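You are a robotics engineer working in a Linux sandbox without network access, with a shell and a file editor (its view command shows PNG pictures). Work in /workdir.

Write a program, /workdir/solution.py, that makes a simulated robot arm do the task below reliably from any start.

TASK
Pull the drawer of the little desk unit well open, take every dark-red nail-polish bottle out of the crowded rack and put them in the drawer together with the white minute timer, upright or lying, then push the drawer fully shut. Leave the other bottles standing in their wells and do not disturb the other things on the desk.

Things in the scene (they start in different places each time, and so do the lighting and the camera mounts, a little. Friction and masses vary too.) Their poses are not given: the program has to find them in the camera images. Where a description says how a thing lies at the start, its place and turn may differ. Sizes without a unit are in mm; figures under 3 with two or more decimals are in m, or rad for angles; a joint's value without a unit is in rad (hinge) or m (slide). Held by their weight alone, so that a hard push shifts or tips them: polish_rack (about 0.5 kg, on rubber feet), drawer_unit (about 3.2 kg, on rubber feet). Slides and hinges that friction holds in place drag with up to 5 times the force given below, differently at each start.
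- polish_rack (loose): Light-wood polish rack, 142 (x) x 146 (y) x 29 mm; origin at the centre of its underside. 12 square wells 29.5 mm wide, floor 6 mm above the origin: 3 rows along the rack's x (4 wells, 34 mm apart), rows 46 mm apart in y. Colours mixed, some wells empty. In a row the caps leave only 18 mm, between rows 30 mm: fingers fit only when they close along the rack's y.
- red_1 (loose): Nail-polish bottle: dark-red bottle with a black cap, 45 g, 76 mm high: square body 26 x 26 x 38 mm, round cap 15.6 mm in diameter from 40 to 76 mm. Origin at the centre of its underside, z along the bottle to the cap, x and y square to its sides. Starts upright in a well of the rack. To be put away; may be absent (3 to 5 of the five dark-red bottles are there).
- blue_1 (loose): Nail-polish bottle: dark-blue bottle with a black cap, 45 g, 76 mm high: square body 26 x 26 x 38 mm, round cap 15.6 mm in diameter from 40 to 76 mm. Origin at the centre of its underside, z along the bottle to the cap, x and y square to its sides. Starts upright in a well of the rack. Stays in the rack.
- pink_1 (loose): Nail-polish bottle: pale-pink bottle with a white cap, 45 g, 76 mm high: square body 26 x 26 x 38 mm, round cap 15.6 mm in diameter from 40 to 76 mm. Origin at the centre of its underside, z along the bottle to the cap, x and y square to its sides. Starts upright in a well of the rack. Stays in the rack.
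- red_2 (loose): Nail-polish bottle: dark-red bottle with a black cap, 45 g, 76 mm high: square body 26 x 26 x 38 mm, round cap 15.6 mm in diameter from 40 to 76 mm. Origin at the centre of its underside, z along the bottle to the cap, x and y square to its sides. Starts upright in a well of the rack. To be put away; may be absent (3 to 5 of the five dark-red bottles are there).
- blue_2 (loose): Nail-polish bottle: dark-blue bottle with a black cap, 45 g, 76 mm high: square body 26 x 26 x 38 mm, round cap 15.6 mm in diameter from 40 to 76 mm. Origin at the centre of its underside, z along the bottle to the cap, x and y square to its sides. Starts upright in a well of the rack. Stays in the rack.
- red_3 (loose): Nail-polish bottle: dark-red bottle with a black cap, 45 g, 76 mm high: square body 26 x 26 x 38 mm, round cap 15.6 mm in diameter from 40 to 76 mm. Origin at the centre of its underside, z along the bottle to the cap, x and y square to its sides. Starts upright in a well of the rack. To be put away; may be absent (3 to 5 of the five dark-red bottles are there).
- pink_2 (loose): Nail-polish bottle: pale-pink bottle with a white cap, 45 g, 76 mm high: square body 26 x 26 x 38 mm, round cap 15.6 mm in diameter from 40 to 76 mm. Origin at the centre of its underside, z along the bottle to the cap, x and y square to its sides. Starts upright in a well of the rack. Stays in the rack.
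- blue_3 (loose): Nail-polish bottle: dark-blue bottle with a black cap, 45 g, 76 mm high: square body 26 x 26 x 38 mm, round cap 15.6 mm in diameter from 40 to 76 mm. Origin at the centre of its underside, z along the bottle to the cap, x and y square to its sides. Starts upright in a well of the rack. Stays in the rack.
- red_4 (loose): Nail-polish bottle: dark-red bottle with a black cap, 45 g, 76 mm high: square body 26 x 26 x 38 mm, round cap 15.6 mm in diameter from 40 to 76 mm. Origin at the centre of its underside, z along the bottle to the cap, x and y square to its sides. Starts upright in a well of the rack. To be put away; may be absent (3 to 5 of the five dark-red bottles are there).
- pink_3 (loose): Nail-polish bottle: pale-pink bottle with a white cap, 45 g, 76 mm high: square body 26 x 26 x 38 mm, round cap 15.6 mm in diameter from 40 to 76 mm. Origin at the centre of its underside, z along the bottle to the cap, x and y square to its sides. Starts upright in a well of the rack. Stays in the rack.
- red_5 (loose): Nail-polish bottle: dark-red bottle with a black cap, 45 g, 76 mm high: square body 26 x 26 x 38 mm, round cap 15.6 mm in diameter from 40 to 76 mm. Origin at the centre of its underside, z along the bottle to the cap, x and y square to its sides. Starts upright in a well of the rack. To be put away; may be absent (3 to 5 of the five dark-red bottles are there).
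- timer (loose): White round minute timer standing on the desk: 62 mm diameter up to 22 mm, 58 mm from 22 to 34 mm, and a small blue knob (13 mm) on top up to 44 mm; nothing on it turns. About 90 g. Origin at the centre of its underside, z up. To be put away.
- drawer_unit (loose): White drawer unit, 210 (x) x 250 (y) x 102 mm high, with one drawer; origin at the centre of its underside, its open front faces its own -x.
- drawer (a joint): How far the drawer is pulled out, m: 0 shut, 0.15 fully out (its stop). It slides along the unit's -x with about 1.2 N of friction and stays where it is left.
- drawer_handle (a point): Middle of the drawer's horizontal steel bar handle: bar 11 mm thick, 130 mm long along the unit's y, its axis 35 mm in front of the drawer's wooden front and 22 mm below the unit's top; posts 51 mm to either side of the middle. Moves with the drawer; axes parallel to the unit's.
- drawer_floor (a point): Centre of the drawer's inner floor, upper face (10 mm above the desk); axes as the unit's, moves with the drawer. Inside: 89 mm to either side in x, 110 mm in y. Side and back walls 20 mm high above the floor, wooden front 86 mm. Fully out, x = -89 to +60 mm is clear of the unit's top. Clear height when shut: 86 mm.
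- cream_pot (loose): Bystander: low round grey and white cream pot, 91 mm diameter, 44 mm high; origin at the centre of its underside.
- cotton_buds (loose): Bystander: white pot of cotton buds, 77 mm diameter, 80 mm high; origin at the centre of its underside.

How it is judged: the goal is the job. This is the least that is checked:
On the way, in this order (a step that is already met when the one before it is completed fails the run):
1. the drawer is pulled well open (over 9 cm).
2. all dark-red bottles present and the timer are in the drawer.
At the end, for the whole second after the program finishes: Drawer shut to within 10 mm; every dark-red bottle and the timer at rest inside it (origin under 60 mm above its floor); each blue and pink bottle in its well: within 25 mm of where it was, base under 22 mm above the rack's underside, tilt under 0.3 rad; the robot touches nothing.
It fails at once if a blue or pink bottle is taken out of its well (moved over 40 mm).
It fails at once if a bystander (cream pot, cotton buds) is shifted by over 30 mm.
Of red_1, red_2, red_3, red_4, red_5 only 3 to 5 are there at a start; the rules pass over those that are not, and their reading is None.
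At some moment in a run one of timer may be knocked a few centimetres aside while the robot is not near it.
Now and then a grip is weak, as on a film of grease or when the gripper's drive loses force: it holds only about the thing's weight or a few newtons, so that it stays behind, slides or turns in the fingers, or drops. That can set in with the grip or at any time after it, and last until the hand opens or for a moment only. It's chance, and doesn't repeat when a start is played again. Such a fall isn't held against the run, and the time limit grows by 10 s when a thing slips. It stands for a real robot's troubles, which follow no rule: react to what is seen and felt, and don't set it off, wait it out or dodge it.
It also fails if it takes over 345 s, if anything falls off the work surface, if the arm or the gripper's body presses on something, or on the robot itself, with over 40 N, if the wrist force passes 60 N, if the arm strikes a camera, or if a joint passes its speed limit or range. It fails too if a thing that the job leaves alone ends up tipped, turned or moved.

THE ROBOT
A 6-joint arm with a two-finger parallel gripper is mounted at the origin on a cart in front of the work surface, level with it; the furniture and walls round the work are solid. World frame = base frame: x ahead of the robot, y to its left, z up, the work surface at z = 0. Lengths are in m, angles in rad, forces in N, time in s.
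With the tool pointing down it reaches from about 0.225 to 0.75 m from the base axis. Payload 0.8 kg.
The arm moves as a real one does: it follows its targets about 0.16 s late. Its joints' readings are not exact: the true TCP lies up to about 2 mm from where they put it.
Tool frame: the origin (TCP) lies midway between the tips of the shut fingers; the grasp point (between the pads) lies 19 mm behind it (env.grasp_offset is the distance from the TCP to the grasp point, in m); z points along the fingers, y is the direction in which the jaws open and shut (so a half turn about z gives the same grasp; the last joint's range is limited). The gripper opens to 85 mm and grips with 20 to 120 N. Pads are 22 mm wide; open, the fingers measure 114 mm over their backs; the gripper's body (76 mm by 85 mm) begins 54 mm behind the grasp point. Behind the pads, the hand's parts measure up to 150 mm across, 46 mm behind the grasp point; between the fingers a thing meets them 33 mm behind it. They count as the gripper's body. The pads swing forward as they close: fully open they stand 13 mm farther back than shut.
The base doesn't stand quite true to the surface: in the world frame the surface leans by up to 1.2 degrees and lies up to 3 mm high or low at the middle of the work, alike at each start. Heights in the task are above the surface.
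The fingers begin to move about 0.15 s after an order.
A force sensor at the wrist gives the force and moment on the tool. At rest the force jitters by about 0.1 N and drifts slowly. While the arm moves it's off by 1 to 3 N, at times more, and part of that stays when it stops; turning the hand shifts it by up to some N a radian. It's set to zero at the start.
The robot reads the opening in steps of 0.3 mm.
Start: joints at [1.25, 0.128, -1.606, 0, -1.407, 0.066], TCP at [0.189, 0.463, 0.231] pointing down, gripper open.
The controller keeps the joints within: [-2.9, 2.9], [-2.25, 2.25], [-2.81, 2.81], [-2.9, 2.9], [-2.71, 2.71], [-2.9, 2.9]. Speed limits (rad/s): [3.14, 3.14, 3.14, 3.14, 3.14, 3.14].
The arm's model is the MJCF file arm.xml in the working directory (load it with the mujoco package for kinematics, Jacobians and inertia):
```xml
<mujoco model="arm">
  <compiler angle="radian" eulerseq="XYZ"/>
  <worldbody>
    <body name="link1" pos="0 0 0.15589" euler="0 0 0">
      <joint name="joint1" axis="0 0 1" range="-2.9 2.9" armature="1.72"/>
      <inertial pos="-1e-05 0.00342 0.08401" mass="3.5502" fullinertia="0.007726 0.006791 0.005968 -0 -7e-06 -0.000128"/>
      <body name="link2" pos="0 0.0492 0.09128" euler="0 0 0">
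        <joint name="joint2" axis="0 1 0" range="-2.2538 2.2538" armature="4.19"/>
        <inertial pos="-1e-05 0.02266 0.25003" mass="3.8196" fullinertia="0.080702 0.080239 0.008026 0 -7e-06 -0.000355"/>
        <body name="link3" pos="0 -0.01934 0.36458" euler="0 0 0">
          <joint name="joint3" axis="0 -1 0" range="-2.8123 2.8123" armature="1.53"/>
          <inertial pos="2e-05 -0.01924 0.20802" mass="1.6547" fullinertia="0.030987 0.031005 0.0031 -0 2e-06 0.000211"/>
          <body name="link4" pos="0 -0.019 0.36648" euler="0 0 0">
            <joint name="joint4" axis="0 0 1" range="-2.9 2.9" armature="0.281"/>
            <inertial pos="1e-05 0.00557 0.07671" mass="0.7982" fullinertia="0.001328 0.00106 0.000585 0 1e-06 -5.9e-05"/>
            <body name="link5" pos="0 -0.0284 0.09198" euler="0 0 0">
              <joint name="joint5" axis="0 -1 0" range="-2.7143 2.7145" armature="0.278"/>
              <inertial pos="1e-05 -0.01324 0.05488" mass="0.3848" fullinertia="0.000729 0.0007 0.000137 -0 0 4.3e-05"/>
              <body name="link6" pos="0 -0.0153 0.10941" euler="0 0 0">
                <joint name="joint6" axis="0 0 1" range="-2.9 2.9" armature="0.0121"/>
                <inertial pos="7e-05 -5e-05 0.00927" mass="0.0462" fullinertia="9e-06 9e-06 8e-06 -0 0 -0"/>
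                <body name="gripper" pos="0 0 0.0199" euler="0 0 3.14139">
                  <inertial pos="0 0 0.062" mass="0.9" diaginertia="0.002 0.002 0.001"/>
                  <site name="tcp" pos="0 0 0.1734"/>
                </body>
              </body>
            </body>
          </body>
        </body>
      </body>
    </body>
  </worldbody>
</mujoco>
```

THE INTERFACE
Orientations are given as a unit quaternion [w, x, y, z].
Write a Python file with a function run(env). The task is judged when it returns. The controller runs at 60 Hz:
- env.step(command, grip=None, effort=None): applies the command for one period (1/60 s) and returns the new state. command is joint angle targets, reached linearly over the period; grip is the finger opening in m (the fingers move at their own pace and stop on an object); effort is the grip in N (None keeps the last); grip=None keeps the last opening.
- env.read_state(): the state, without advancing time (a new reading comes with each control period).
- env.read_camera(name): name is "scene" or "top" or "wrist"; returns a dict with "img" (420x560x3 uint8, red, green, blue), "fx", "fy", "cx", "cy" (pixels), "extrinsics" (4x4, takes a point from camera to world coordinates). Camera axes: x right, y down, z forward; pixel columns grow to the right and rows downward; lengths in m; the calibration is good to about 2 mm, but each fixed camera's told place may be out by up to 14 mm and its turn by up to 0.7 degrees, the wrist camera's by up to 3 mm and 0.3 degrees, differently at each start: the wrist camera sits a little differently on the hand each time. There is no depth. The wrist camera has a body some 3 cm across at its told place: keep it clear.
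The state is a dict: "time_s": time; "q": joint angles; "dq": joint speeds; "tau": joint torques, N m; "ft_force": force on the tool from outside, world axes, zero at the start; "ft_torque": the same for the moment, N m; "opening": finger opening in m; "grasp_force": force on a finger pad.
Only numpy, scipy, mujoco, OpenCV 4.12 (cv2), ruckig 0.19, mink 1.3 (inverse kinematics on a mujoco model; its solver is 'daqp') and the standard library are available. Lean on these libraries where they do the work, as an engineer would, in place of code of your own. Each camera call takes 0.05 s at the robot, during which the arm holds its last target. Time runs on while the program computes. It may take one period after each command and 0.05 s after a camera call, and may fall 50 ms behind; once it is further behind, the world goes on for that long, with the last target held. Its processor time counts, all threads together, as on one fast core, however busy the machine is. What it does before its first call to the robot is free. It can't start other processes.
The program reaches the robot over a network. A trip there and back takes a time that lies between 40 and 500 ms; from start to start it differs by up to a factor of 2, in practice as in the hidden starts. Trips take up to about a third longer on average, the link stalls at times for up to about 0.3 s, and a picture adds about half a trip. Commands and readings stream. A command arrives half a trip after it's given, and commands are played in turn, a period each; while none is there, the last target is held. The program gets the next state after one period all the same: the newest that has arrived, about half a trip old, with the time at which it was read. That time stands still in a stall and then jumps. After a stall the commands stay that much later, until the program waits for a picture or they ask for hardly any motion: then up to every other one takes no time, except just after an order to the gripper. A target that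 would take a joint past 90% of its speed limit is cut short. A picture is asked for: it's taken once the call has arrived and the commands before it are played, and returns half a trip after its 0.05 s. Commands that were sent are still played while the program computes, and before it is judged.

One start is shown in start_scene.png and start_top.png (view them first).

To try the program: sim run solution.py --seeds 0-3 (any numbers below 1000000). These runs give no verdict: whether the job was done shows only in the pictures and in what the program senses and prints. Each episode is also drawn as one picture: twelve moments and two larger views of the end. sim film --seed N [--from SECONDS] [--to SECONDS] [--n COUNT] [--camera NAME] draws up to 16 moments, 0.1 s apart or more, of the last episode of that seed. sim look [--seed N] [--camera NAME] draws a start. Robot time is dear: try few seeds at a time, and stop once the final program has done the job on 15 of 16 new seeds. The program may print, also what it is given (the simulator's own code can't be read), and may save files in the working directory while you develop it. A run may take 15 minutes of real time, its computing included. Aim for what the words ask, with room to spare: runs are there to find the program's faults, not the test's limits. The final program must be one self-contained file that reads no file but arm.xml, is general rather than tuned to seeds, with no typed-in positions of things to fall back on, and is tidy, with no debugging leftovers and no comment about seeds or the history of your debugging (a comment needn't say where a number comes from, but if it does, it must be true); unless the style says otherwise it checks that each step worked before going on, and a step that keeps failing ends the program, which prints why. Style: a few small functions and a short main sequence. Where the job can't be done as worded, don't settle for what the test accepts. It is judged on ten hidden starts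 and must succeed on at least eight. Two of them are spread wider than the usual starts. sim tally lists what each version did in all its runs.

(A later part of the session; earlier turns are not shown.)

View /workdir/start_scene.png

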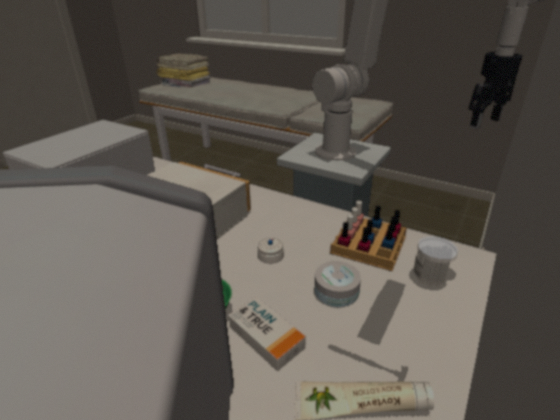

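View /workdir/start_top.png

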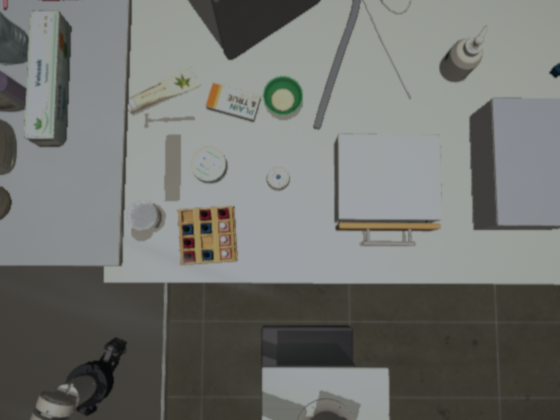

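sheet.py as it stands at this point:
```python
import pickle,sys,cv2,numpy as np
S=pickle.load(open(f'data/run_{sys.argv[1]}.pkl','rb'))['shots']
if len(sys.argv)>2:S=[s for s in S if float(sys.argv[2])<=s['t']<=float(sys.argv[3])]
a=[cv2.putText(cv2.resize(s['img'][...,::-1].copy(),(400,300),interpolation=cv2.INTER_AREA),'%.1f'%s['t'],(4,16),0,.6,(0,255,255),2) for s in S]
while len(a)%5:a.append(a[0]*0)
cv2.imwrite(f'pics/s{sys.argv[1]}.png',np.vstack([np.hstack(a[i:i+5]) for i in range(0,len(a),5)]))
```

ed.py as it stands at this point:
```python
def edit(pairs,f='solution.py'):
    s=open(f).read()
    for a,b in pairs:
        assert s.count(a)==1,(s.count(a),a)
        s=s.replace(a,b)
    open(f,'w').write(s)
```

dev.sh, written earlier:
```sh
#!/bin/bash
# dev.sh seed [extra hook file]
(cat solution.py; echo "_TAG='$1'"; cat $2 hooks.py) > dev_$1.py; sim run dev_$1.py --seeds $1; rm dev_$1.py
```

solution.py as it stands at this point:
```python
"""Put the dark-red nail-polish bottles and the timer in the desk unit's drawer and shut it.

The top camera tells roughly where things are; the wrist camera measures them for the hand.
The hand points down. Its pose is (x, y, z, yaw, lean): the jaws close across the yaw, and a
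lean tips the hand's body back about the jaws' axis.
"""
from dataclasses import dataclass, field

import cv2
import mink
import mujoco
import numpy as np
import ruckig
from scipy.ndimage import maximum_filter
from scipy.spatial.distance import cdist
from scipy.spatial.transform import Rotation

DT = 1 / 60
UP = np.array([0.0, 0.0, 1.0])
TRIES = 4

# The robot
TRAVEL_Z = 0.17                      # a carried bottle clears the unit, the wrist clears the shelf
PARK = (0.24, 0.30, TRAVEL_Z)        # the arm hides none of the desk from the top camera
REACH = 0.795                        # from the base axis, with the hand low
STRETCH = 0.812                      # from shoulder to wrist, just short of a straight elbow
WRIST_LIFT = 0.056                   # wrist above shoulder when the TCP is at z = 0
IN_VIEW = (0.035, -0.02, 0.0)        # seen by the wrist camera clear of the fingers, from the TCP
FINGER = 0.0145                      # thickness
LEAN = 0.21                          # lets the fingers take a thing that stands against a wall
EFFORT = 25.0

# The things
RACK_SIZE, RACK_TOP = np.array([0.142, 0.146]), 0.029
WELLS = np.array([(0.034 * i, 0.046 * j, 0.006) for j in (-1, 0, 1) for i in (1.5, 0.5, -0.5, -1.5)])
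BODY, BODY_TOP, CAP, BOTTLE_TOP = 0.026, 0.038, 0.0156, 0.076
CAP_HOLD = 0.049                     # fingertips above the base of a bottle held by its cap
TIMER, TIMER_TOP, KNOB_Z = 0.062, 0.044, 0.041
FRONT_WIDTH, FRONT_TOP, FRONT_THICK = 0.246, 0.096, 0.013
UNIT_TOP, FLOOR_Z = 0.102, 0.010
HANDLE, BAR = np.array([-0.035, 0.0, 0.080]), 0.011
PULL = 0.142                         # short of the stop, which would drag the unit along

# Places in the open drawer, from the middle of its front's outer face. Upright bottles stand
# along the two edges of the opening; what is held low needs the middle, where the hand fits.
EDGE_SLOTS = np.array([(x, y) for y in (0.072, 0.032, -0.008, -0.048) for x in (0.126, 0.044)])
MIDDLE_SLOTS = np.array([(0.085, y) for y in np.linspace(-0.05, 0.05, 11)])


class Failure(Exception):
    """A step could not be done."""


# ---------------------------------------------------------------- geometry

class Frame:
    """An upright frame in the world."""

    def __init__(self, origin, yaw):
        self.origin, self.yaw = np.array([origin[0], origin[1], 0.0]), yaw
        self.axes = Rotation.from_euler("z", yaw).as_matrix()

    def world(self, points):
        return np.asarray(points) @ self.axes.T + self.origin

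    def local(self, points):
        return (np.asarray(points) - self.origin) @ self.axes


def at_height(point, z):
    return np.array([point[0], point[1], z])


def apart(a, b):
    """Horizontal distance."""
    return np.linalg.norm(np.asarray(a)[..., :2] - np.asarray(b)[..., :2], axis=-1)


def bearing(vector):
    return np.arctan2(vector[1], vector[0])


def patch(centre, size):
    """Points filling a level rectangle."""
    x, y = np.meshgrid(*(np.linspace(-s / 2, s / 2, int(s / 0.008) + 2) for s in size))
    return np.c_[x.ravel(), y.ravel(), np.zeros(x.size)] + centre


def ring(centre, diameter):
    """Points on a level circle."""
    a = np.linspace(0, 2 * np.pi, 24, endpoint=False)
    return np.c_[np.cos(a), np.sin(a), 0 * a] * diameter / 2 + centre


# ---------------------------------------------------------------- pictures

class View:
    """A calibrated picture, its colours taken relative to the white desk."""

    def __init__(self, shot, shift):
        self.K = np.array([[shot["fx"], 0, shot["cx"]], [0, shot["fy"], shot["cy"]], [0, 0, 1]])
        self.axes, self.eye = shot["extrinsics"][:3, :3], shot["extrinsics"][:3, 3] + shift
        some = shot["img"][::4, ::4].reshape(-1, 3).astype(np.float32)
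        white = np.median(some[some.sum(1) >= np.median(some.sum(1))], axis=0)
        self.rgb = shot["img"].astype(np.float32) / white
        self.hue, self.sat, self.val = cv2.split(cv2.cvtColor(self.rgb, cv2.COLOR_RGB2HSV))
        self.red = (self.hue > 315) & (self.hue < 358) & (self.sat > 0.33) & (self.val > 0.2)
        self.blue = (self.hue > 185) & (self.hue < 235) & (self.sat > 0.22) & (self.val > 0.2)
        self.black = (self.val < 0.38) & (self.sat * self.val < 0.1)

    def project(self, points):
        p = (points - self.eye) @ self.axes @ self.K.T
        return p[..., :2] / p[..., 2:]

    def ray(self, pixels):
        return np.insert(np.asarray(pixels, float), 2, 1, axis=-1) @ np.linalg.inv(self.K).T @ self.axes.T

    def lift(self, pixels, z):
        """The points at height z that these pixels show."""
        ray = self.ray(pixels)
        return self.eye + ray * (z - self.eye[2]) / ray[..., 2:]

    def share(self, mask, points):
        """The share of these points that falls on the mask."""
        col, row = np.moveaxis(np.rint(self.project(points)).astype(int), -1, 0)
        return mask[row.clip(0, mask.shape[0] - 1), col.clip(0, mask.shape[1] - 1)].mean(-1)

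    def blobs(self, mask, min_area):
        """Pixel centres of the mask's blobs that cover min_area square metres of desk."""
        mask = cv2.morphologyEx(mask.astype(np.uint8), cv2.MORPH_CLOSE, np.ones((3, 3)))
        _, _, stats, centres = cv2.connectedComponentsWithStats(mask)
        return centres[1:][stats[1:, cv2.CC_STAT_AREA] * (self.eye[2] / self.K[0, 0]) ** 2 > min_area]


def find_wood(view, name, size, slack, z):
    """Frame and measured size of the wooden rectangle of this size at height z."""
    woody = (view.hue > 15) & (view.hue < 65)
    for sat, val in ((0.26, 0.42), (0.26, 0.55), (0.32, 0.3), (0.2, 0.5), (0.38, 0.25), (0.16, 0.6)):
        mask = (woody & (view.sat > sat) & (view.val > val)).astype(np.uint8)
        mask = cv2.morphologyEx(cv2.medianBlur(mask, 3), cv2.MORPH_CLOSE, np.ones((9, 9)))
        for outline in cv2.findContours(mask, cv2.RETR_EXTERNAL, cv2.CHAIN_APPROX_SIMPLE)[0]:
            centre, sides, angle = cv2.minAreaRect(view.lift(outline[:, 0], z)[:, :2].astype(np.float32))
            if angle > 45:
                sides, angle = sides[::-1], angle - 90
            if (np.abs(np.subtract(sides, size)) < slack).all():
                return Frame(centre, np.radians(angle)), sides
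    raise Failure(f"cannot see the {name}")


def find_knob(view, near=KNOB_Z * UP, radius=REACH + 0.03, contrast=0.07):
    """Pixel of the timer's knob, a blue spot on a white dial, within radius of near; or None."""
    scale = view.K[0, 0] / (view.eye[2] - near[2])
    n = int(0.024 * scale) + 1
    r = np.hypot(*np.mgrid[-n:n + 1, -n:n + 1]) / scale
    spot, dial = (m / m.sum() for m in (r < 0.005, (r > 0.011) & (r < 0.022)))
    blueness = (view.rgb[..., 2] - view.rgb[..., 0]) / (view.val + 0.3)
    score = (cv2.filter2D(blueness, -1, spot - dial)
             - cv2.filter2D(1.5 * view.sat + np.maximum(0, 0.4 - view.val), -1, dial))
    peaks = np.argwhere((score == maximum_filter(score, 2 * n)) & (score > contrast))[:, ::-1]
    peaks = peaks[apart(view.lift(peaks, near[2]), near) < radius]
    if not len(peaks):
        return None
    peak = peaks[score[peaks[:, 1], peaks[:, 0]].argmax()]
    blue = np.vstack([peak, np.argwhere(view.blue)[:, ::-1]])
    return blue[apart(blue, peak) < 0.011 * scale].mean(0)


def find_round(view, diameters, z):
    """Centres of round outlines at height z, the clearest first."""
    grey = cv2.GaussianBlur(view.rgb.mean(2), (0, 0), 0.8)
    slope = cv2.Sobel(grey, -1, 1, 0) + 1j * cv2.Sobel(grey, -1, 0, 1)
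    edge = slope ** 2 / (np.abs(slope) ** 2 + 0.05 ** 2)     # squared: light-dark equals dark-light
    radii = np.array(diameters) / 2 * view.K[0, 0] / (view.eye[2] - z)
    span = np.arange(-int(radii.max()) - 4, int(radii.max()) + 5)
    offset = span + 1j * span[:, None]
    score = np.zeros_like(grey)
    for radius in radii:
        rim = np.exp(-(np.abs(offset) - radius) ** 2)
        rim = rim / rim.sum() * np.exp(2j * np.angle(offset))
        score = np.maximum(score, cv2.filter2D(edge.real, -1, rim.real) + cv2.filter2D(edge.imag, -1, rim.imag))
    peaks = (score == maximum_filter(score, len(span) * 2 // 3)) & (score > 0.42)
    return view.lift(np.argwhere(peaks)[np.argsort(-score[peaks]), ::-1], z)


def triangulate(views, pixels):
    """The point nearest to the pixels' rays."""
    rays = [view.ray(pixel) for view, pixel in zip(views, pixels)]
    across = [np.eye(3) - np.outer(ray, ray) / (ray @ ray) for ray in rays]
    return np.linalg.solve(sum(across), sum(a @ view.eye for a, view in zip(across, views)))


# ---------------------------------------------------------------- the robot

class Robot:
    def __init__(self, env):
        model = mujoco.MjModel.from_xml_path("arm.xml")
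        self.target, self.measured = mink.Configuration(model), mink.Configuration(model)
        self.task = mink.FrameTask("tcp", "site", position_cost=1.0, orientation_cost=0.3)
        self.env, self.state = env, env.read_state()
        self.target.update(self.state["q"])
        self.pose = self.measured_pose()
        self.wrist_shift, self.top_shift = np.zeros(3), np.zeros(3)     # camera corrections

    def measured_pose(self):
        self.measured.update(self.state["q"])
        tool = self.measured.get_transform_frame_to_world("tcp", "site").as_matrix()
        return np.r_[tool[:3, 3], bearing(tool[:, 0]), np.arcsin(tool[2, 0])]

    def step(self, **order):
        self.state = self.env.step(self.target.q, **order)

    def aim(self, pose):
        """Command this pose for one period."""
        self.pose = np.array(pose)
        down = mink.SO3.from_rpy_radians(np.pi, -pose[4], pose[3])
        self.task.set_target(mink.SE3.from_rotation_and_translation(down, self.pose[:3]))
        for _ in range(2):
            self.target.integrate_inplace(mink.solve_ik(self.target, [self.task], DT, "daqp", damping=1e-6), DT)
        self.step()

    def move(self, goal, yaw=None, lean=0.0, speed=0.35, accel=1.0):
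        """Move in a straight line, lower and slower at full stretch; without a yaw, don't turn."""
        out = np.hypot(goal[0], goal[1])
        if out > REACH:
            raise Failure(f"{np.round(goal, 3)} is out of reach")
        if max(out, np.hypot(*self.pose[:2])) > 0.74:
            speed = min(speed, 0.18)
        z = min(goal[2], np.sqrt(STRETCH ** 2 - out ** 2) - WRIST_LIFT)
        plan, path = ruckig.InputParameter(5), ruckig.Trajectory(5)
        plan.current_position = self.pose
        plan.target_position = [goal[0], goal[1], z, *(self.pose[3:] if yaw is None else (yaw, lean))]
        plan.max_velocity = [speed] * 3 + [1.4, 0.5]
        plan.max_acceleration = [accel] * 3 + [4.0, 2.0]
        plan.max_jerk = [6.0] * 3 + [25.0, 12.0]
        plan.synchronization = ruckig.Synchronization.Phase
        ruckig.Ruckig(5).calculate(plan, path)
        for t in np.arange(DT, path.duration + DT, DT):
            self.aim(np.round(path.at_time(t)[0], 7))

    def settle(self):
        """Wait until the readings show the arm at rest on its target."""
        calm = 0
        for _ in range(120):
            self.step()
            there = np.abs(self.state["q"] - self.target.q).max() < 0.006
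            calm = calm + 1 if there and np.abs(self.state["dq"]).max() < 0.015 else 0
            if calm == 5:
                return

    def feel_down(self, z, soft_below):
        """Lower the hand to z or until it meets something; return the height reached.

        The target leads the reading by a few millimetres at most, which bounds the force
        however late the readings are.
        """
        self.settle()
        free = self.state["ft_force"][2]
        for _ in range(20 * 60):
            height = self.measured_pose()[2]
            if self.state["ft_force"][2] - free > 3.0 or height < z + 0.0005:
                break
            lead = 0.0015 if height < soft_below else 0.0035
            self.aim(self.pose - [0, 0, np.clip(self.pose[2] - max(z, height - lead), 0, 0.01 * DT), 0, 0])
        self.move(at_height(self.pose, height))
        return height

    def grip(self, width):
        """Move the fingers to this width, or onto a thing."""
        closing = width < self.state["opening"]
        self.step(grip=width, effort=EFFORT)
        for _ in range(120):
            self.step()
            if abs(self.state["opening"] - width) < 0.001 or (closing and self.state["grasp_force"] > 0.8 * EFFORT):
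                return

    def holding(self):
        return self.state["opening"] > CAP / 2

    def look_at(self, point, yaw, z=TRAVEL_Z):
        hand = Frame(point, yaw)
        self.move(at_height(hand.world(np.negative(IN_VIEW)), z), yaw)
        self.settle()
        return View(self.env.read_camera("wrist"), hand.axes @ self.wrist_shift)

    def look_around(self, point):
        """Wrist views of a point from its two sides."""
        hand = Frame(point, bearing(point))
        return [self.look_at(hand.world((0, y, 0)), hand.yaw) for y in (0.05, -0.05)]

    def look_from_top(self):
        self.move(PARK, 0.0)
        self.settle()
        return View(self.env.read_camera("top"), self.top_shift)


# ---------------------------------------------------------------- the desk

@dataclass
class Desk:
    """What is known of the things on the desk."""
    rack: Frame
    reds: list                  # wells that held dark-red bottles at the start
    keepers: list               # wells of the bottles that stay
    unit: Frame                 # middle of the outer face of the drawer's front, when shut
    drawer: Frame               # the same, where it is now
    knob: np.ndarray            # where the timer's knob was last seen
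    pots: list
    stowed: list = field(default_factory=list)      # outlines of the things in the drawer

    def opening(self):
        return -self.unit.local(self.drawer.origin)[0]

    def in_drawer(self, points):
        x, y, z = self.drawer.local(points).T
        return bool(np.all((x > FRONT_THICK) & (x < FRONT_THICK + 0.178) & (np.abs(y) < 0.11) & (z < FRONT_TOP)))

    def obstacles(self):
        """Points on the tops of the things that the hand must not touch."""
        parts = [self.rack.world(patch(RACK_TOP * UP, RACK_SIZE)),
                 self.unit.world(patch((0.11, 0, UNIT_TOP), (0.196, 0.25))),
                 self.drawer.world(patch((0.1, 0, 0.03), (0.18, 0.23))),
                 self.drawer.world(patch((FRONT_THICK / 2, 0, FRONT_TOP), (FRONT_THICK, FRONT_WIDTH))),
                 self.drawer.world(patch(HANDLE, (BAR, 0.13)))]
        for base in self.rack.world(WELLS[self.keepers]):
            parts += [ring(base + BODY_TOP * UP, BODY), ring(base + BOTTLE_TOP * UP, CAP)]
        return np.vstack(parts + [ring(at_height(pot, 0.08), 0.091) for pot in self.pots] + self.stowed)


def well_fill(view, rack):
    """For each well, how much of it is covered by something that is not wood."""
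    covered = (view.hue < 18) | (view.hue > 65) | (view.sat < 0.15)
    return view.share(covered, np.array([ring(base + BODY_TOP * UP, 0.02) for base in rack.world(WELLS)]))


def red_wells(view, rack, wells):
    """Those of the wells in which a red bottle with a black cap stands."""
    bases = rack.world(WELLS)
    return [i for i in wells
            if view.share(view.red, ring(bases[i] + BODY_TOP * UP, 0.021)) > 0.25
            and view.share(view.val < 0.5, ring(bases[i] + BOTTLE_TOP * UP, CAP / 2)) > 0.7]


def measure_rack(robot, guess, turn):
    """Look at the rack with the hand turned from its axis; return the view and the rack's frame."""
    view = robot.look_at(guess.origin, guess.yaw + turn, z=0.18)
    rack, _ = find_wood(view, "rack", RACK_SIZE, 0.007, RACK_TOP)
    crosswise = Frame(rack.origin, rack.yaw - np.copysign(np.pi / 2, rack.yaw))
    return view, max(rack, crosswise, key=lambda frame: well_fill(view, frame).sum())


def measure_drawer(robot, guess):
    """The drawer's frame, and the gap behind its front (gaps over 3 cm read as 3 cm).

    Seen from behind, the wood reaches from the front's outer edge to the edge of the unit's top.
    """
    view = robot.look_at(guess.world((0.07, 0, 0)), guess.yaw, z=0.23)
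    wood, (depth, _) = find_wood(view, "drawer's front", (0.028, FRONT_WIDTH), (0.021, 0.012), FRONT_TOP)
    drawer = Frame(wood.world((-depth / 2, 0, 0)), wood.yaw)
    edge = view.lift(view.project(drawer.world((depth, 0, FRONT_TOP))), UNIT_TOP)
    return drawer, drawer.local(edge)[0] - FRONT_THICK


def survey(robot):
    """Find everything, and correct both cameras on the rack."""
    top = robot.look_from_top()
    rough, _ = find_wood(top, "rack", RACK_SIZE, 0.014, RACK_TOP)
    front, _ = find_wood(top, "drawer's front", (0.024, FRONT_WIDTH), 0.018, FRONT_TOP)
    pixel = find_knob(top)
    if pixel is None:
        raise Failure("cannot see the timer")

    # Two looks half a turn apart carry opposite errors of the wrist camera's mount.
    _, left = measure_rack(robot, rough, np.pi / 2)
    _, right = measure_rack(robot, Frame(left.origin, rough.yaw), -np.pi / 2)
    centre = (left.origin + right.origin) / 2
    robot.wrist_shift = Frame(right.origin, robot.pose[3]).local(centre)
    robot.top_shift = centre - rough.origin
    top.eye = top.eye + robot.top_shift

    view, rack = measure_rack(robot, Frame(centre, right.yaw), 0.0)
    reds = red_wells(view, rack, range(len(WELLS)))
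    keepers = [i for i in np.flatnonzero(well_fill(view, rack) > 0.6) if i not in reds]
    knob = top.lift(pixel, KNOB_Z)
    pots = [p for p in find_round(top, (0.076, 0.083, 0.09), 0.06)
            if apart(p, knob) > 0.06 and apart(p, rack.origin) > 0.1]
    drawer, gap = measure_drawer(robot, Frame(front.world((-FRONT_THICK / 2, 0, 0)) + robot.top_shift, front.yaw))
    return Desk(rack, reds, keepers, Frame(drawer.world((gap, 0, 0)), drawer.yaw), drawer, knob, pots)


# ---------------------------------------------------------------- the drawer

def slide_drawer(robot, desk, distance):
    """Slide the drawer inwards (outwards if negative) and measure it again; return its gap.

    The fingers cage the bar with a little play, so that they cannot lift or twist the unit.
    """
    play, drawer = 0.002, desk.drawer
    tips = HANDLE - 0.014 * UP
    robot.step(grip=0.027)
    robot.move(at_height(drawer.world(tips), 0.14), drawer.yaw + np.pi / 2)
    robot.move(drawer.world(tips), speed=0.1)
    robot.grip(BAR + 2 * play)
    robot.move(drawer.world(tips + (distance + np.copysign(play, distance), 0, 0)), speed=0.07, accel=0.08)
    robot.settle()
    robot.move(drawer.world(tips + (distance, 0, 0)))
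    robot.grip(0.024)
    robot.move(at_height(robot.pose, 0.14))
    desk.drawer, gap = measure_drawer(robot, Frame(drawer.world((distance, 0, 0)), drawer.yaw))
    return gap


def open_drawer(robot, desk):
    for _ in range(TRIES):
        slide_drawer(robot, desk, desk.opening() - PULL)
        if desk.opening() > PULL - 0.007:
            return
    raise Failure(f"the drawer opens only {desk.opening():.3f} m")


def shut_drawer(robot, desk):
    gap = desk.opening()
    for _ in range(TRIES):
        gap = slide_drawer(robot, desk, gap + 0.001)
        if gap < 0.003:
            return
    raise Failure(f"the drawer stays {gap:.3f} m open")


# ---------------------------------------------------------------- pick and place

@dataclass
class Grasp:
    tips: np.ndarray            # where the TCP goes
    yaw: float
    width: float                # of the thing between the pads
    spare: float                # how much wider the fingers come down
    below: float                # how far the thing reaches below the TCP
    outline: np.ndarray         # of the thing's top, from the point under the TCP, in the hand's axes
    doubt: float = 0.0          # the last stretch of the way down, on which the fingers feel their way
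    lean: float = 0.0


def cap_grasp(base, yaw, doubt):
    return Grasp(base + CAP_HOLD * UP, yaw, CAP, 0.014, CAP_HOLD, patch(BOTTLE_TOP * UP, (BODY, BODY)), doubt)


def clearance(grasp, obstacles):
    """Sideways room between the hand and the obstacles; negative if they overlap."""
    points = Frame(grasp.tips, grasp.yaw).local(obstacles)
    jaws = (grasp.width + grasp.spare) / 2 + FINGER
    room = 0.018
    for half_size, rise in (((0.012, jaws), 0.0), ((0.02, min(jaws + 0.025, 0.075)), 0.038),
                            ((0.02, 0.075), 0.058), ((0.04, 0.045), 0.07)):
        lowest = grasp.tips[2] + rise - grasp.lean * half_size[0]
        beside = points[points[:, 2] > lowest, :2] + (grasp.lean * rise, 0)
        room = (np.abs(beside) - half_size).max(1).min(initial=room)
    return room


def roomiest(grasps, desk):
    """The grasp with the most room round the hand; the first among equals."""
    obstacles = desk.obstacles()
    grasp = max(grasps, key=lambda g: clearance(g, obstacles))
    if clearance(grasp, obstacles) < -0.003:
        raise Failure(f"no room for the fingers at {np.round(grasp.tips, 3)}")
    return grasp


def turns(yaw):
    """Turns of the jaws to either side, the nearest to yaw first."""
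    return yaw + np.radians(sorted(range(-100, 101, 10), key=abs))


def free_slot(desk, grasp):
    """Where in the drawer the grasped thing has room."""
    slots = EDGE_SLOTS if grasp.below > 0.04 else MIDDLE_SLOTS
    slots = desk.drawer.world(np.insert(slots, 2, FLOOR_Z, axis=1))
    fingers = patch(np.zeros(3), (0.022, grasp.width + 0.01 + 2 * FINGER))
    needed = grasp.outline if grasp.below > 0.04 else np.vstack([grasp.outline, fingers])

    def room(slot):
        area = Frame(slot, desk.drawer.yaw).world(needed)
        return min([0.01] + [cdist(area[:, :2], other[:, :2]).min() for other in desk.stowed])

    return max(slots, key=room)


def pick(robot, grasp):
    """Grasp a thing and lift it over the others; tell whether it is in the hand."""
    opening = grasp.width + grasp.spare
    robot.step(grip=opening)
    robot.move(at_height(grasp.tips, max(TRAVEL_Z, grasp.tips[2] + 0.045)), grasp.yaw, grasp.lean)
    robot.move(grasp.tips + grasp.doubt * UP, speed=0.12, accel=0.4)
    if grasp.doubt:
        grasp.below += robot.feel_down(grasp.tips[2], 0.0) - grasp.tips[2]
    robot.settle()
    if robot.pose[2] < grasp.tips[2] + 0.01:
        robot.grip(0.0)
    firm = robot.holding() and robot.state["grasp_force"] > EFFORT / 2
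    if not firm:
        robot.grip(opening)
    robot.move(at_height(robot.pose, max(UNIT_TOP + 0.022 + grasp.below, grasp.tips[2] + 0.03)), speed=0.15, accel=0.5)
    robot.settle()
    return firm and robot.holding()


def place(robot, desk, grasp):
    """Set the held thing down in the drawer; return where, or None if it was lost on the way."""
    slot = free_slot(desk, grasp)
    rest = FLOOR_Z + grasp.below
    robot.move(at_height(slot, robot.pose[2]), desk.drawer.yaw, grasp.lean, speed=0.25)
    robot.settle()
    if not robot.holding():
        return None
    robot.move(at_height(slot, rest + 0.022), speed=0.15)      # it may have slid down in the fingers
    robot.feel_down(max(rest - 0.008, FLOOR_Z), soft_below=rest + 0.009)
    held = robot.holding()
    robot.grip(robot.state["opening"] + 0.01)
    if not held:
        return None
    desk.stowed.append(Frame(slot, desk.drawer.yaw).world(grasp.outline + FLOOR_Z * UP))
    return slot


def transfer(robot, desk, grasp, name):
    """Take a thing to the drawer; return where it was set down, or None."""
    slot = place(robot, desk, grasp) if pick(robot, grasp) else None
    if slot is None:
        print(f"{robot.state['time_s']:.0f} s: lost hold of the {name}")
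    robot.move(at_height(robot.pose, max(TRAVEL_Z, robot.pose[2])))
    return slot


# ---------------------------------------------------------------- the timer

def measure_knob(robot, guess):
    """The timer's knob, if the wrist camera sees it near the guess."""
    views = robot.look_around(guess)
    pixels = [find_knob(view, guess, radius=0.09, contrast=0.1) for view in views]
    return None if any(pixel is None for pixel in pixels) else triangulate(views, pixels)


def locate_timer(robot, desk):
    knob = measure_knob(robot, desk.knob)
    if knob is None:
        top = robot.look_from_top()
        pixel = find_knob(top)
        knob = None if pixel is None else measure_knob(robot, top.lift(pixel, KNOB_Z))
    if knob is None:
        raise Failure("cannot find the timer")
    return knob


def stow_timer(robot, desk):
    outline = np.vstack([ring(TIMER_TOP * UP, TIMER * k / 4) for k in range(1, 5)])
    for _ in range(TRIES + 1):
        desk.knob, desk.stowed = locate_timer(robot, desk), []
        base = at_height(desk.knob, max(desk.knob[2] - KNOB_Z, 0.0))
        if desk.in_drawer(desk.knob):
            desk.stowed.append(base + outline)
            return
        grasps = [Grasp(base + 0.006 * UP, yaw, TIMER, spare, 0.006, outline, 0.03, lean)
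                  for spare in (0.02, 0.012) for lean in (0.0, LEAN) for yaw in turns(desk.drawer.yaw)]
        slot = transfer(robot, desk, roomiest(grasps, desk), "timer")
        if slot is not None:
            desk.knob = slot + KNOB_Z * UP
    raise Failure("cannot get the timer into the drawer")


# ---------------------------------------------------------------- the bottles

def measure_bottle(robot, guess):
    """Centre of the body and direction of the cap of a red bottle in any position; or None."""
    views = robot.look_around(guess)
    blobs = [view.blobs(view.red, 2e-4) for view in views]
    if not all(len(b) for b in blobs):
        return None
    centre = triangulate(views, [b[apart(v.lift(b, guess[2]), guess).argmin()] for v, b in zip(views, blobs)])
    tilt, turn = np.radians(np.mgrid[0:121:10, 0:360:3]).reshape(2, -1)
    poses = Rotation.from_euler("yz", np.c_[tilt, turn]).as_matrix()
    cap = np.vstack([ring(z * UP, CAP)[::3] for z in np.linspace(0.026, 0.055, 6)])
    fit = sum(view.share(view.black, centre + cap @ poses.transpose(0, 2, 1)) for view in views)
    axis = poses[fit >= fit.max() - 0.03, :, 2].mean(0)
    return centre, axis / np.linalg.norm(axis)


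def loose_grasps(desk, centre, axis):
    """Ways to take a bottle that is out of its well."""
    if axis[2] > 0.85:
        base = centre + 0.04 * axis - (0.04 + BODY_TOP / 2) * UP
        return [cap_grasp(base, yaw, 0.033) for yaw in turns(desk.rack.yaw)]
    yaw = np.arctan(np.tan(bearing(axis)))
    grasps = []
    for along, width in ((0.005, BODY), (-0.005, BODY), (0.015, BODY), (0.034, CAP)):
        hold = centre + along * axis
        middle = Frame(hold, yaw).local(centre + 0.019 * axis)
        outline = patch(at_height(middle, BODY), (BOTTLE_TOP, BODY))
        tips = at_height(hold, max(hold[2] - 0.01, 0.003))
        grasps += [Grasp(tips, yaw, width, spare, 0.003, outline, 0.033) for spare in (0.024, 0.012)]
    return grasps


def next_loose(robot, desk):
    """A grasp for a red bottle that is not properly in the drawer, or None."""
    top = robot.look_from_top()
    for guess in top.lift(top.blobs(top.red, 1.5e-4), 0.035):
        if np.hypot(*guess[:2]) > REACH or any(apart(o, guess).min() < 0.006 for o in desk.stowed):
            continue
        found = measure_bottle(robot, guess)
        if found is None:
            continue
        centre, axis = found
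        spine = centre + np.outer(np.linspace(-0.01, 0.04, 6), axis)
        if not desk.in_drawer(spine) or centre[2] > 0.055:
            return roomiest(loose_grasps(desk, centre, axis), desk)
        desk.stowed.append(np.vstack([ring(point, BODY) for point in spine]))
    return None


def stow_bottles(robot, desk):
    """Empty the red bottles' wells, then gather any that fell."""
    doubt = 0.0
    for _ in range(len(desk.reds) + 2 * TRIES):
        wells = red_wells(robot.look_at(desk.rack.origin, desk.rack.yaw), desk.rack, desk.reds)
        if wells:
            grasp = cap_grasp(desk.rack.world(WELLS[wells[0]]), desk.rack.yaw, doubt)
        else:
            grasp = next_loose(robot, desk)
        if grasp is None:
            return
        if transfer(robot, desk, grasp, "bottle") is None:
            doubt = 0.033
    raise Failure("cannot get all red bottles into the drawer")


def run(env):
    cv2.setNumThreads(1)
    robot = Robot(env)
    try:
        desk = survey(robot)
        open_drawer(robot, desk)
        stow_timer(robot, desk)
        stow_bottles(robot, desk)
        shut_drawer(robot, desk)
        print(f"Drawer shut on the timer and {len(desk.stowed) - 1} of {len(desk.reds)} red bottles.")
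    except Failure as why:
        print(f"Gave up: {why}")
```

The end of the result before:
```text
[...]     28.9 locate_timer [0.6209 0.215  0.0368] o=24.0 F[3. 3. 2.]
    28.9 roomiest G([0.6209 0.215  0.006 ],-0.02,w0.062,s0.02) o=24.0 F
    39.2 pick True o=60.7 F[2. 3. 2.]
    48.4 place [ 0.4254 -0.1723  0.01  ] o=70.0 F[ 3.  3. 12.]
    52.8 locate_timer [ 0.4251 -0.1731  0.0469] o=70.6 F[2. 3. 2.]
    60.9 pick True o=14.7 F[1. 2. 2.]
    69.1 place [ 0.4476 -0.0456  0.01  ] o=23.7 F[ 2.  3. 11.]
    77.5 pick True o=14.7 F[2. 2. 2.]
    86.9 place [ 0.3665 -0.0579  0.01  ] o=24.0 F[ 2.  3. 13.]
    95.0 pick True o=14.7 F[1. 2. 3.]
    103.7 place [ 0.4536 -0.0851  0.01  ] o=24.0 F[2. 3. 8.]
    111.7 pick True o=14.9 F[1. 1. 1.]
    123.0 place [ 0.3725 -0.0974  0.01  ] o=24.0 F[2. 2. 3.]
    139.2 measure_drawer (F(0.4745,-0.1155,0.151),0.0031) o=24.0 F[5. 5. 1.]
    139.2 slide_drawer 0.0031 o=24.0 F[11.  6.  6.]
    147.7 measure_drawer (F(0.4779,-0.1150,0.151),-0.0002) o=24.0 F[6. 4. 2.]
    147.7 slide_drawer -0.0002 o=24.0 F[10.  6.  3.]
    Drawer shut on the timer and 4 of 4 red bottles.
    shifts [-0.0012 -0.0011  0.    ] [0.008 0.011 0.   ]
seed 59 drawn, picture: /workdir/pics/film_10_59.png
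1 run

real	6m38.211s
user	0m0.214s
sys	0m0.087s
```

```bash
cd /workdir; cat > t5.py <<'E'
from solution import *
import pickle
np.set_printoptions(precision=4,suppress=True,linewidth=170)
for s,a,b in [(1,84,90),(1,60,65),(59,117,123),(14,74,80)]:
    L=np.array(pickle.load(open(f'data/run_{s}.pkl','rb'))['log']);print(s);print(L[(L[:,0]>a)&(L[:,0]<b)][::22][:,[0,3,8,9,10]].T)
S=pickle.load(open('data/run_25.pkl','rb'))['shots'];v=View(S[0],np.array([.016,.004,0]));p=find_round(v,(.076,.083,.09),.06);print(p[apart(p,[.708,.12])<.2])
class E:
    def read_state(s):return {'q':np.array([1.25,.128,-1.606,0,-1.407,.066])}
    def step(s,q,**k):Q.append(q.copy());return {'q':q}
Q=[];r=Robot(E());L=np.array(pickle.load(open(f'data/run_59.pkl','rb'))['log'])
for l in L:r.aim(l[1:6])
d=np.abs(np.diff(Q,axis=0))*60/3.14;print(d.max(0),L[d.argmax(0),0])
E
python3 t5.py; python3 sheet.py 25; sim tally
```

View /workdir/pics/s25.png

```text
1
[[84.0167 84.3833 84.7333 85.1167 85.4583 85.8417 86.2    86.575  86.9417 87.3    87.6833 88.05   88.4083 88.7583 89.15   89.5083 89.8833]
 [ 0.0656  0.065   0.0636  0.0623  0.0616  0.0605  0.0592  0.0584  0.0573  0.0564  0.0552  0.054   0.0528  0.0521  0.0515  0.0519  0.0519]
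 [-0.1646 -0.2779 -0.2975 -0.5511 -0.1385 -0.2393 -0.1521  1.9367  1.9319  2.1058  2.1539  2.2825  1.9879  2.3022  2.0532  2.1367  0.6306]
 [ 0.0147  0.0147  0.0147  0.0147  0.0147  0.0147  0.0147  0.0147  0.0147  0.0149  0.0149  0.0149  0.0149  0.0149  0.0149  0.0149  0.0155]
 [20.53   20.5296 20.5297 20.5295 20.5292 20.5293 20.5293 20.5607 20.5289 20.5286 20.5279 20.5293 20.5291 20.5291 20.5281 20.5297  3.7018]]
1
[[60.0167 60.4333 60.7833 61.1583 61.5    61.8583 62.2417 62.6167 62.925  63.3667 63.7167 64.0917 64.45   64.7917]
 [ 0.17    0.17    0.17    0.146   0.102   0.0612  0.055   0.055   0.055   0.0553  0.0912  0.1462  0.173   0.173 ]
 [ 0.1556 -0.4333  0.9011 -0.1345  0.3996  0.8309 -0.0266 -0.1691  0.1465  3.0102  0.1551  0.2727 -0.0547  1.0138]
 [ 0.0709  0.0686  0.0296  0.0296  0.0296  0.0296  0.0296  0.0296  0.0296  0.0147  0.0155  0.0155  0.      0.    ]
 [ 0.      0.      0.      0.      0.      0.      0.      0.      0.     26.0693  1.342   0.856   0.      0.    ]]
59
[[117.0083 117.375  117.75   118.1083 118.4667 118.8417 119.1917 119.5667 119.9333 120.3    120.625  121.0083 121.4083 121.775  122.1417 122.5083 122.8667]
 [  0.0708   0.0682   0.0654   0.0645   0.0631   0.0616   0.0603   0.0591   0.058    0.0569   0.0559   0.0547   0.0535   0.052    0.051    0.0515   0.0515]
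 [ -0.3876  -0.3377  -0.2882  -0.1571  -0.0431  -0.0712  -0.1498  -0.2166   1.8195   1.9202   2.4426   1.8594   1.9438   2.0684   1.7541   1.6278   1.7461]
 [  0.0149   0.0149   0.0149   0.0149   0.0149   0.0149   0.0149   0.0149   0.0149   0.0149   0.0149   0.0149   0.0149   0.0149   0.0149   0.0149   0.0149]
 [ 15.6726  15.6733  15.6726  15.6729  15.673   15.6732  15.6724  15.6734  15.6845  15.6728  15.6716  15.6741  15.6727  15.6732  15.6727  15.6732  15.6688]]
14
[[74.0167 74.4    74.7333 75.125  75.4917 75.8583 76.2083 76.575  76.9667 77.2917 77.6667 78.0583 78.4083 78.7667 79.1583 79.525  79.8833]
 [ 0.0638  0.0632  0.0618  0.061   0.0602  0.0588  0.0583  0.0574  0.0561  0.0554  0.0543  0.0532  0.0523  0.0512  0.051   0.0515  0.0515]
 [-0.3526 -0.2407 -0.5815 -0.299  -0.5311 -0.4016 -0.4546  0.6844  0.6864  0.8391  0.6039  0.5218  0.6266  0.5203  0.6587  0.5821  0.7723]
 [ 0.0152  0.0152  0.0152  0.0152  0.0152  0.0152  0.0152  0.0152  0.0152  0.0152  0.0152  0.0152  0.0152  0.0152  0.0152  0.0152  0.0152]
 [ 7.0034  7.0032  7.0032  7.0033  7.0034  7.0034  7.0033  7.1641  7.3273  7.0203  7.0237  7.0167  7.0192  7.0186  7.0208  7.0151  7.0153]]
[[0.8345 0.1125 0.06  ]
 [0.7134 0.3199 0.06  ]
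 [0.8221 0.2414 0.06  ]
 [0.7745 0.1086 0.06  ]
 [0.5492 0.1529 0.06  ]
 [0.5478 0.2022 0.06  ]]
[0.4063 0.2947 0.3552 0.0002 0.2311 0.8414] [129.6667  25.9667  26.0167   0.8333  48.8333 129.6667]
version 1, probe0.py: 1 runs, on seeds 0; peak wrist force 0 N, highest fall 0 mm, largest shift of a thing to be left alone 0 mm
version 2, probe1.py: 3 runs, on seeds 15,20,23; peak wrist force 2 N, highest fall 0 mm, largest shift of a thing to be left alone 0 mm
version 3, probe2.py: 1 runs, on seeds 20; peak wrist force 28 N, highest fall 0 mm, largest shift of a thing to be left alone 0 mm
version 4, dev_14.py: 1 runs, on seeds 14; peak wrist force 3 N, highest fall 0 mm, largest shift of a thing to be left alone 0 mm
version 5, dev_14.py: 1 runs, on seeds 14; peak wrist force 12 N, highest fall 0 mm, largest shift of a thing to be left alone 0 mm
version 6, dev_25.py: 1 runs, on seeds 25; peak wrist force 7 N, highest fall 0 mm, largest shift of a thing to be left alone 0 mm
version 7, dev_59.py: 1 runs, on seeds 59; peak wrist force 12 N, highest fall 0 mm, largest shift of a thing to be left alone 0 mm
version 8, dev_23.py: 1 runs, on seeds 23; peak wrist force 11 N, highest fall 0 mm, largest shift of a thing to be left alone 0 mm
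version 9, dev_1.py: 1 runs, on seeds 1; peak wrist force 11 N, highest fall 0 mm, largest shift of a thing to be left alone 0 mm
The program as it stands hasn't run.
```

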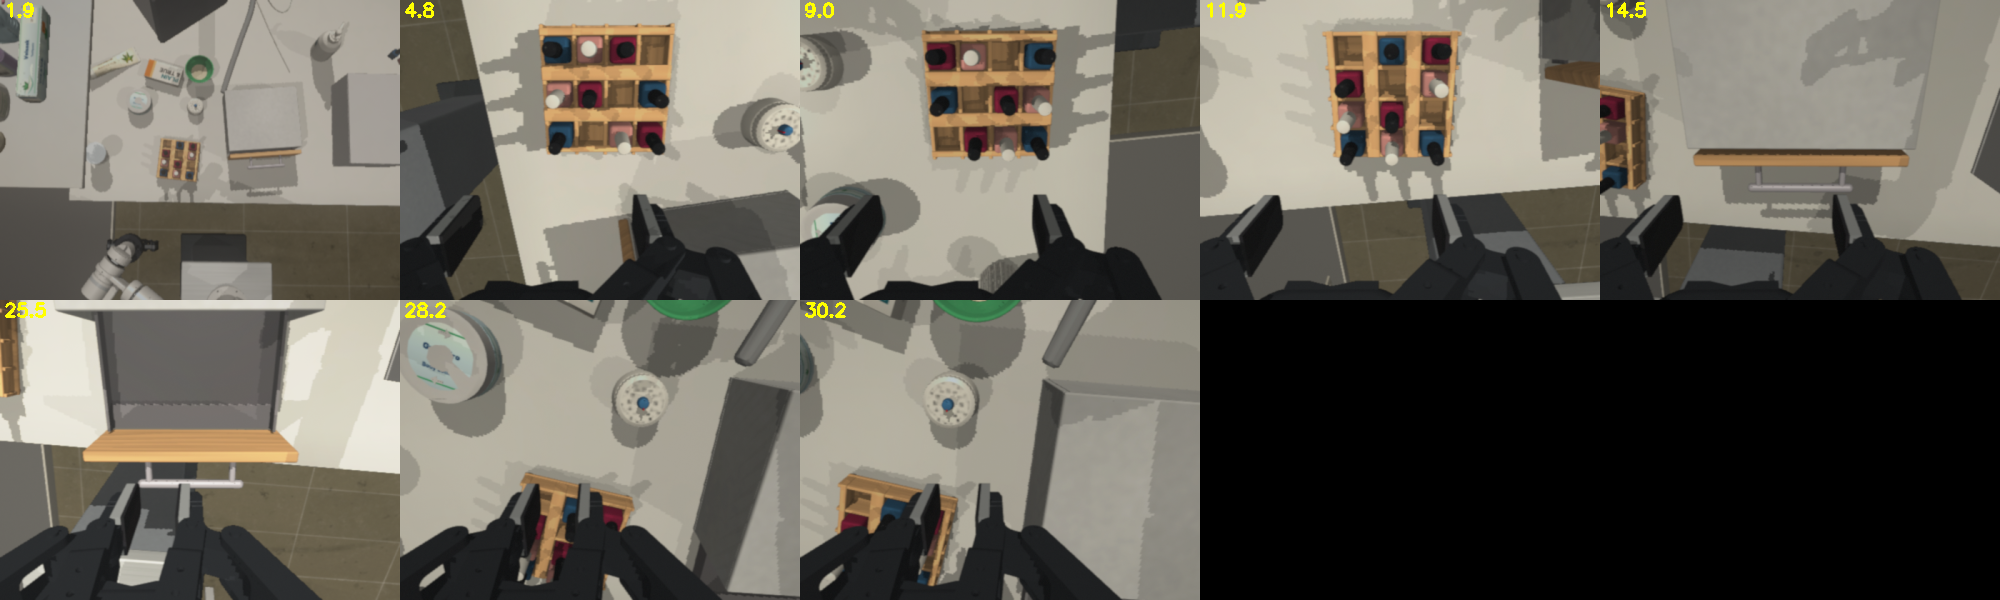

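```bash
cd /workdir; python3 - <<'E'
from ed import edit
edit([("+ [1.4, 0.5]","+ [1.2, 0.5]"),
("apart(p, knob) > 0.06","apart(p, knob) > 0.075"),
("    pots: list\n","    pots: list                  # centres of round outlines: pots, or only their shadows\n"),
("np.vstack(parts + [ring(at_height(pot, 0.08), 0.091) for pot in self.pots] + self.stowed)","np.vstack(parts + self.stowed)"),
("""    obstacles = desk.obstacles()
    grasp = max(grasps, key=lambda g: clearance(g, obstacles))
    if clearance(grasp, obstacles) < -0.003:
        raise Failure(f"no room for the fingers at {np.round(grasp.tips, 3)}")
    return grasp
""","""    sure = desk.obstacles()
    possible = [grasp for grasp in grasps if clearance(grasp, sure) > -0.003]
    if not possible:
        raise Failure(f"no room for the fingers at {np.round(grasps[0].tips, 3)}")
    likely = np.vstack([sure] + [ring(at_height(pot, top), size) for pot in desk.pots for size, top in POTS])
    return max(possible, key=lambda grasp: clearance(grasp, likely))
"""),
("FRONT_WIDTH, FRONT_TOP, FRONT_THICK =","POTS = ((0.091, 0.044), (0.077, 0.080))     # diameter, height\nFRONT_WIDTH, FRONT_TOP, FRONT_THICK ="),
('''"""Wrist views of a point from its two sides."""''','''"""Wrist views of a point from its left, its right and straight above."""'''),
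("for y in (0.05, -0.05)]","for y in (0.05, -0.05, 0.0)]"),
('''"""The point nearest to the pixels' rays."""''','''"""The point where the pixels' rays meet, and by how much they miss it."""'''),
("    return np.linalg.solve(sum(across), sum(a @ view.eye for a, view in zip(across, views)))\n",
"""    point = np.linalg.solve(sum(across), sum(a @ view.eye for a, view in zip(across, views)))
    return point, max(np.linalg.norm(a @ (point - view.eye)) for a, view in zip(across, views))
"""),
("    centre = triangulate(","    centre, _ = triangulate("),
("speed=0.15, accel=0.5)\n    robot.settle()\n","speed=0.15, accel=0.5)\n"),
])
s=open('solution.py').read()
a=s.index("def measure_knob");b=s.index("def stow_timer")
s=s[:a]+'''def locate_timer(robot, guess):
    """Where the timer's knob is. If the views disagree, it has moved between them."""
    for _ in range(TRIES):
        views = robot.look_around(guess)
        pixels = [find_knob(view, guess, radius=0.09, contrast=0.1) for view in views]
        if all(pixel is not None for pixel in pixels):
            knob, miss = triangulate(views, pixels)
            if miss < 0.0015:
                return knob
            guess = views[-1].lift(pixels[-1], guess[2])
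        else:
            top = robot.look_from_top()
            pixel = find_knob(top)
            if pixel is not None:
                guess = top.lift(pixel, KNOB_Z)
    raise Failure("cannot find the timer")


'''+s[b:]
s=s.replace("locate_timer(robot, desk)","locate_timer(robot, desk.knob)")
open('solution.py','w').write(s)
E
cat > inj.py <<'E'

# ======== drop injection: _PLAN maps n-th transfer -> seconds after the fingers have closed
_J={'n':-1,'k':None}
_tr=transfer
def transfer(*a):
    _J['n']+=1;_J['k']=None;return _tr(*a)
_gr=Robot.grip
def _g(self,w):
    _gr(self,w);_J['k']=0 if w==0 and _J['n'] in _PLAN else None
Robot.grip=_g
_st=Robot.step
def _s(self,**o):
    if _J['k'] is not None:
        _J['k']+=1;k=_J['k']-int(_PLAN[_J['n']]*60)
        if k==0:o=dict(grip=self.state['opening']+0.003);print('DROP at',self.pose.round(3))
        if k==22:o=dict(grip=0.)
    _st(self,**o)
Robot.step=_s
E
echo "_PLAN={0:1.7,2:1.0,4:1.8}" > pl25.py; echo "_PLAN={0:2.3,2:1.5,3:2.1}" > pl3.py; echo "_PLAN={0:2.0,2:1.35,3:2.45}" > pl9.py
for s in 25 3 9; do ./dev.sh $s "pl$s.py inj.py" > log_$s.txt 2>&1 & done; wait; cat log_{25,3,9}.txt
```

```text
seed 25: ran (66.63 s, 0.17 s of it while the program computed)
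  peaks (forces smoothed over 0.04 s; joint_speed as a share of its limit): {'wrist_N': 6.87, 'joint_speed': 0.54}
  printed:
    15.2 measure_drawer (F(0.5239,-0.1247,0.097),0.0093) o=85.3 F[2. 2. 2.]
    15.2 survey reds[0, 6, 9] keep[1, 3, 4, 7, 10, 11] knob[0.709 0.124 0.041] rackF(0.5122,0.1779,-0.080) o=85.3 F[2. 2. 2.]
    26.4 measure_drawer (F(0.3919,-0.1355,0.097),0.0276) o=24.0 F[1. 1. 2.]
    26.4 slide_drawer 0.0276 o=24.0 F[6. 3. 6.]
    33.0 locate_timer [0.7078 0.1203 0.0397] o=24.0 F[2. 2. 2.]
    33.0 roomiest G([0.7078 0.1203 0.006 ],0.10,w0.062,s0.02) o=24.0 F
    43.5 pick True o=60.9 F[ 2.  2. 13.]
    DROP at [0.655 0.052 0.13  0.097 0.   ]
    45.8 place None o=0.0 F[2. 2. 3.]
    46 s: lost hold of the timer
    64.0 locate_timer [0.7811 0.2349 0.0379] o=0.0 F[2. 2. 2.]
    64.0 roomiest G([0.7811 0.2349 0.006 ],0.10,w0.062,s0.02) o=0.0 F
    Gave up: [0.781 0.235 0.17 ] is out of reach
    shifts [ 0.0006 -0.0024  0.    ] [0.016 0.004 0.   ]
seed 25 drawn, picture: /workdir/pics/film_13_25.png
1 run
seed 3: ran (180.0 s, 0.08 s of it while the program computed)
  peaks (forces smoothed over 0.04 s; joint_speed as a share of its limit): {'wrist_N': 18.02, 'joint_speed': 0.71}
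  printed:
    15.3 measure_drawer (F(0.5134,-0.1415,-0.099),0.004) o=85.3 F[3. 2. 2.]
    15.3 survey reds[1, 7, 11] keep[0, 2, 3, 4, 5, 6] knob[0.58  0.176 0.041] rackF(0.5400,0.3098,0.066) o=85.3 F[2. 4. 2.]
    26.6 measure_drawer (F(0.3779,-0.1280,-0.095),0.0271) o=24.0 F[2. 3. 2.]
    26.6 slide_drawer 0.0271 o=24.0 F[6. 3. 6.]
    33.0 locate_timer [0.5789 0.1735 0.0378] o=24.0 F[2. 2. 2.]
    33.0 roomiest G([0.5789 0.1735 0.006 ],-0.97,w0.062,s0.02) o=24.0 F
    43.9 pick True o=60.7 F[3. 3. 2.]
    DROP at [ 0.505 -0.045  0.13  -0.437  0.   ]
    46.5 place None o=0.0 F[2. 2. 3.]
    46 s: lost hold of the timer
    70.9 locate_timer [ 0.4526 -0.0673  0.0485] o=0.0 F[2. 3. 3.]
    78.5 pick True o=14.7 F[2. 1. 2.]
    87.8 place [ 0.5101 -0.0683  0.01  ] o=24.0 F[ 3.  2. 11.]
    95.8 pick False o=0.0 F[2. 2. 2.]
    96 s: lost hold of the bottle
    DROP at [0.501 0.323 0.171 0.066 0.   ]
    106.6 pick True o=14.7 F[1. 1. 4.]
    DROP at [ 0.496  0.129  0.173 -0.003  0.   ]
    109.4 place None o=0.0 F[2. 2. 2.]
    109 s: lost hold of the bottle
    122.0 pick True o=14.7 F[1. 1. 1.]
    129.6 place [ 0.5063 -0.1081  0.01  ] o=23.4 F[ 4.  3. 18.]
    141.4 measure_bottle ([0.4987 0.0588 0.0181],[-0.2842 -0.9306 -0.2306]) o=24.3 F[2. 3. 2.]
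    141.4 roomiest G([0.4972 0.0541 0.0069],1.27,w0.026,s0.024) o=24.3 F
    152.8 pick True o=25.5 F[ 3.  3. 13.]
    160.5 place [ 0.4577 -0.1858  0.01  ] o=34.9 F[ 2.  3. 11.]
    178.0 measure_drawer (F(0.5172,-0.1418,-0.095),0.0007) o=24.0 F[2. 2. 2.]
    178.0 slide_drawer 0.0007 o=24.0 F[8. 3. 6.]
    Drawer shut on the timer and 3 of 3 red bottles.
    shifts [-0.0001 -0.0004  0.    ] [0.003 0.012 0.   ]
seed 3 drawn, picture: /workdir/pics/film_12_3.png
1 run
seed 9: ran (90.79 s, 0.07 s of it while the program computed)
  peaks (forces smoothed over 0.04 s; joint_speed as a share of its limit): {'wrist_N': 4.2, 'joint_speed': 0.48}
  printed:
    15.8 measure_drawer (F(0.5416,-0.0863,0.124),0.0154) o=85.3 F[2. 3. 2.]
    15.8 survey reds[0, 2, 5, 11] keep[3, 4, 6, 7, 9, 10] knob[0.701 0.157 0.041] rackF(0.4573,0.2421,0.207) o=85.3 F[7. 4. 2.]
    27.4 measure_drawer (F(0.4163,-0.1018,0.131),0.0268) o=24.0 F[3. 6. 2.]
    27.4 slide_drawer 0.0268 o=24.0 F[6. 5. 3.]
    34.3 locate_timer [0.6998 0.1556 0.0418] o=24.0 F[2. 3. 2.]
    34.3 roomiest G([0.6998 0.1556 0.0068],0.13,w0.062,s0.02) o=24.0 F
    45.2 pick True o=60.7 F[ 2.  2. 12.]
    DROP at [0.606 0.012 0.13  0.131 0.   ]
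    47.6 place None o=0.0 F[2. 2. 2.]
    48 s: lost hold of the timer
    Gave up: cannot find the timer
    shifts [-0.0008  0.0016  0.    ] [-0.012 -0.005  0.   ]
seed 9 drawn, picture: /workdir/pics/film_14_9.png
1 run
```

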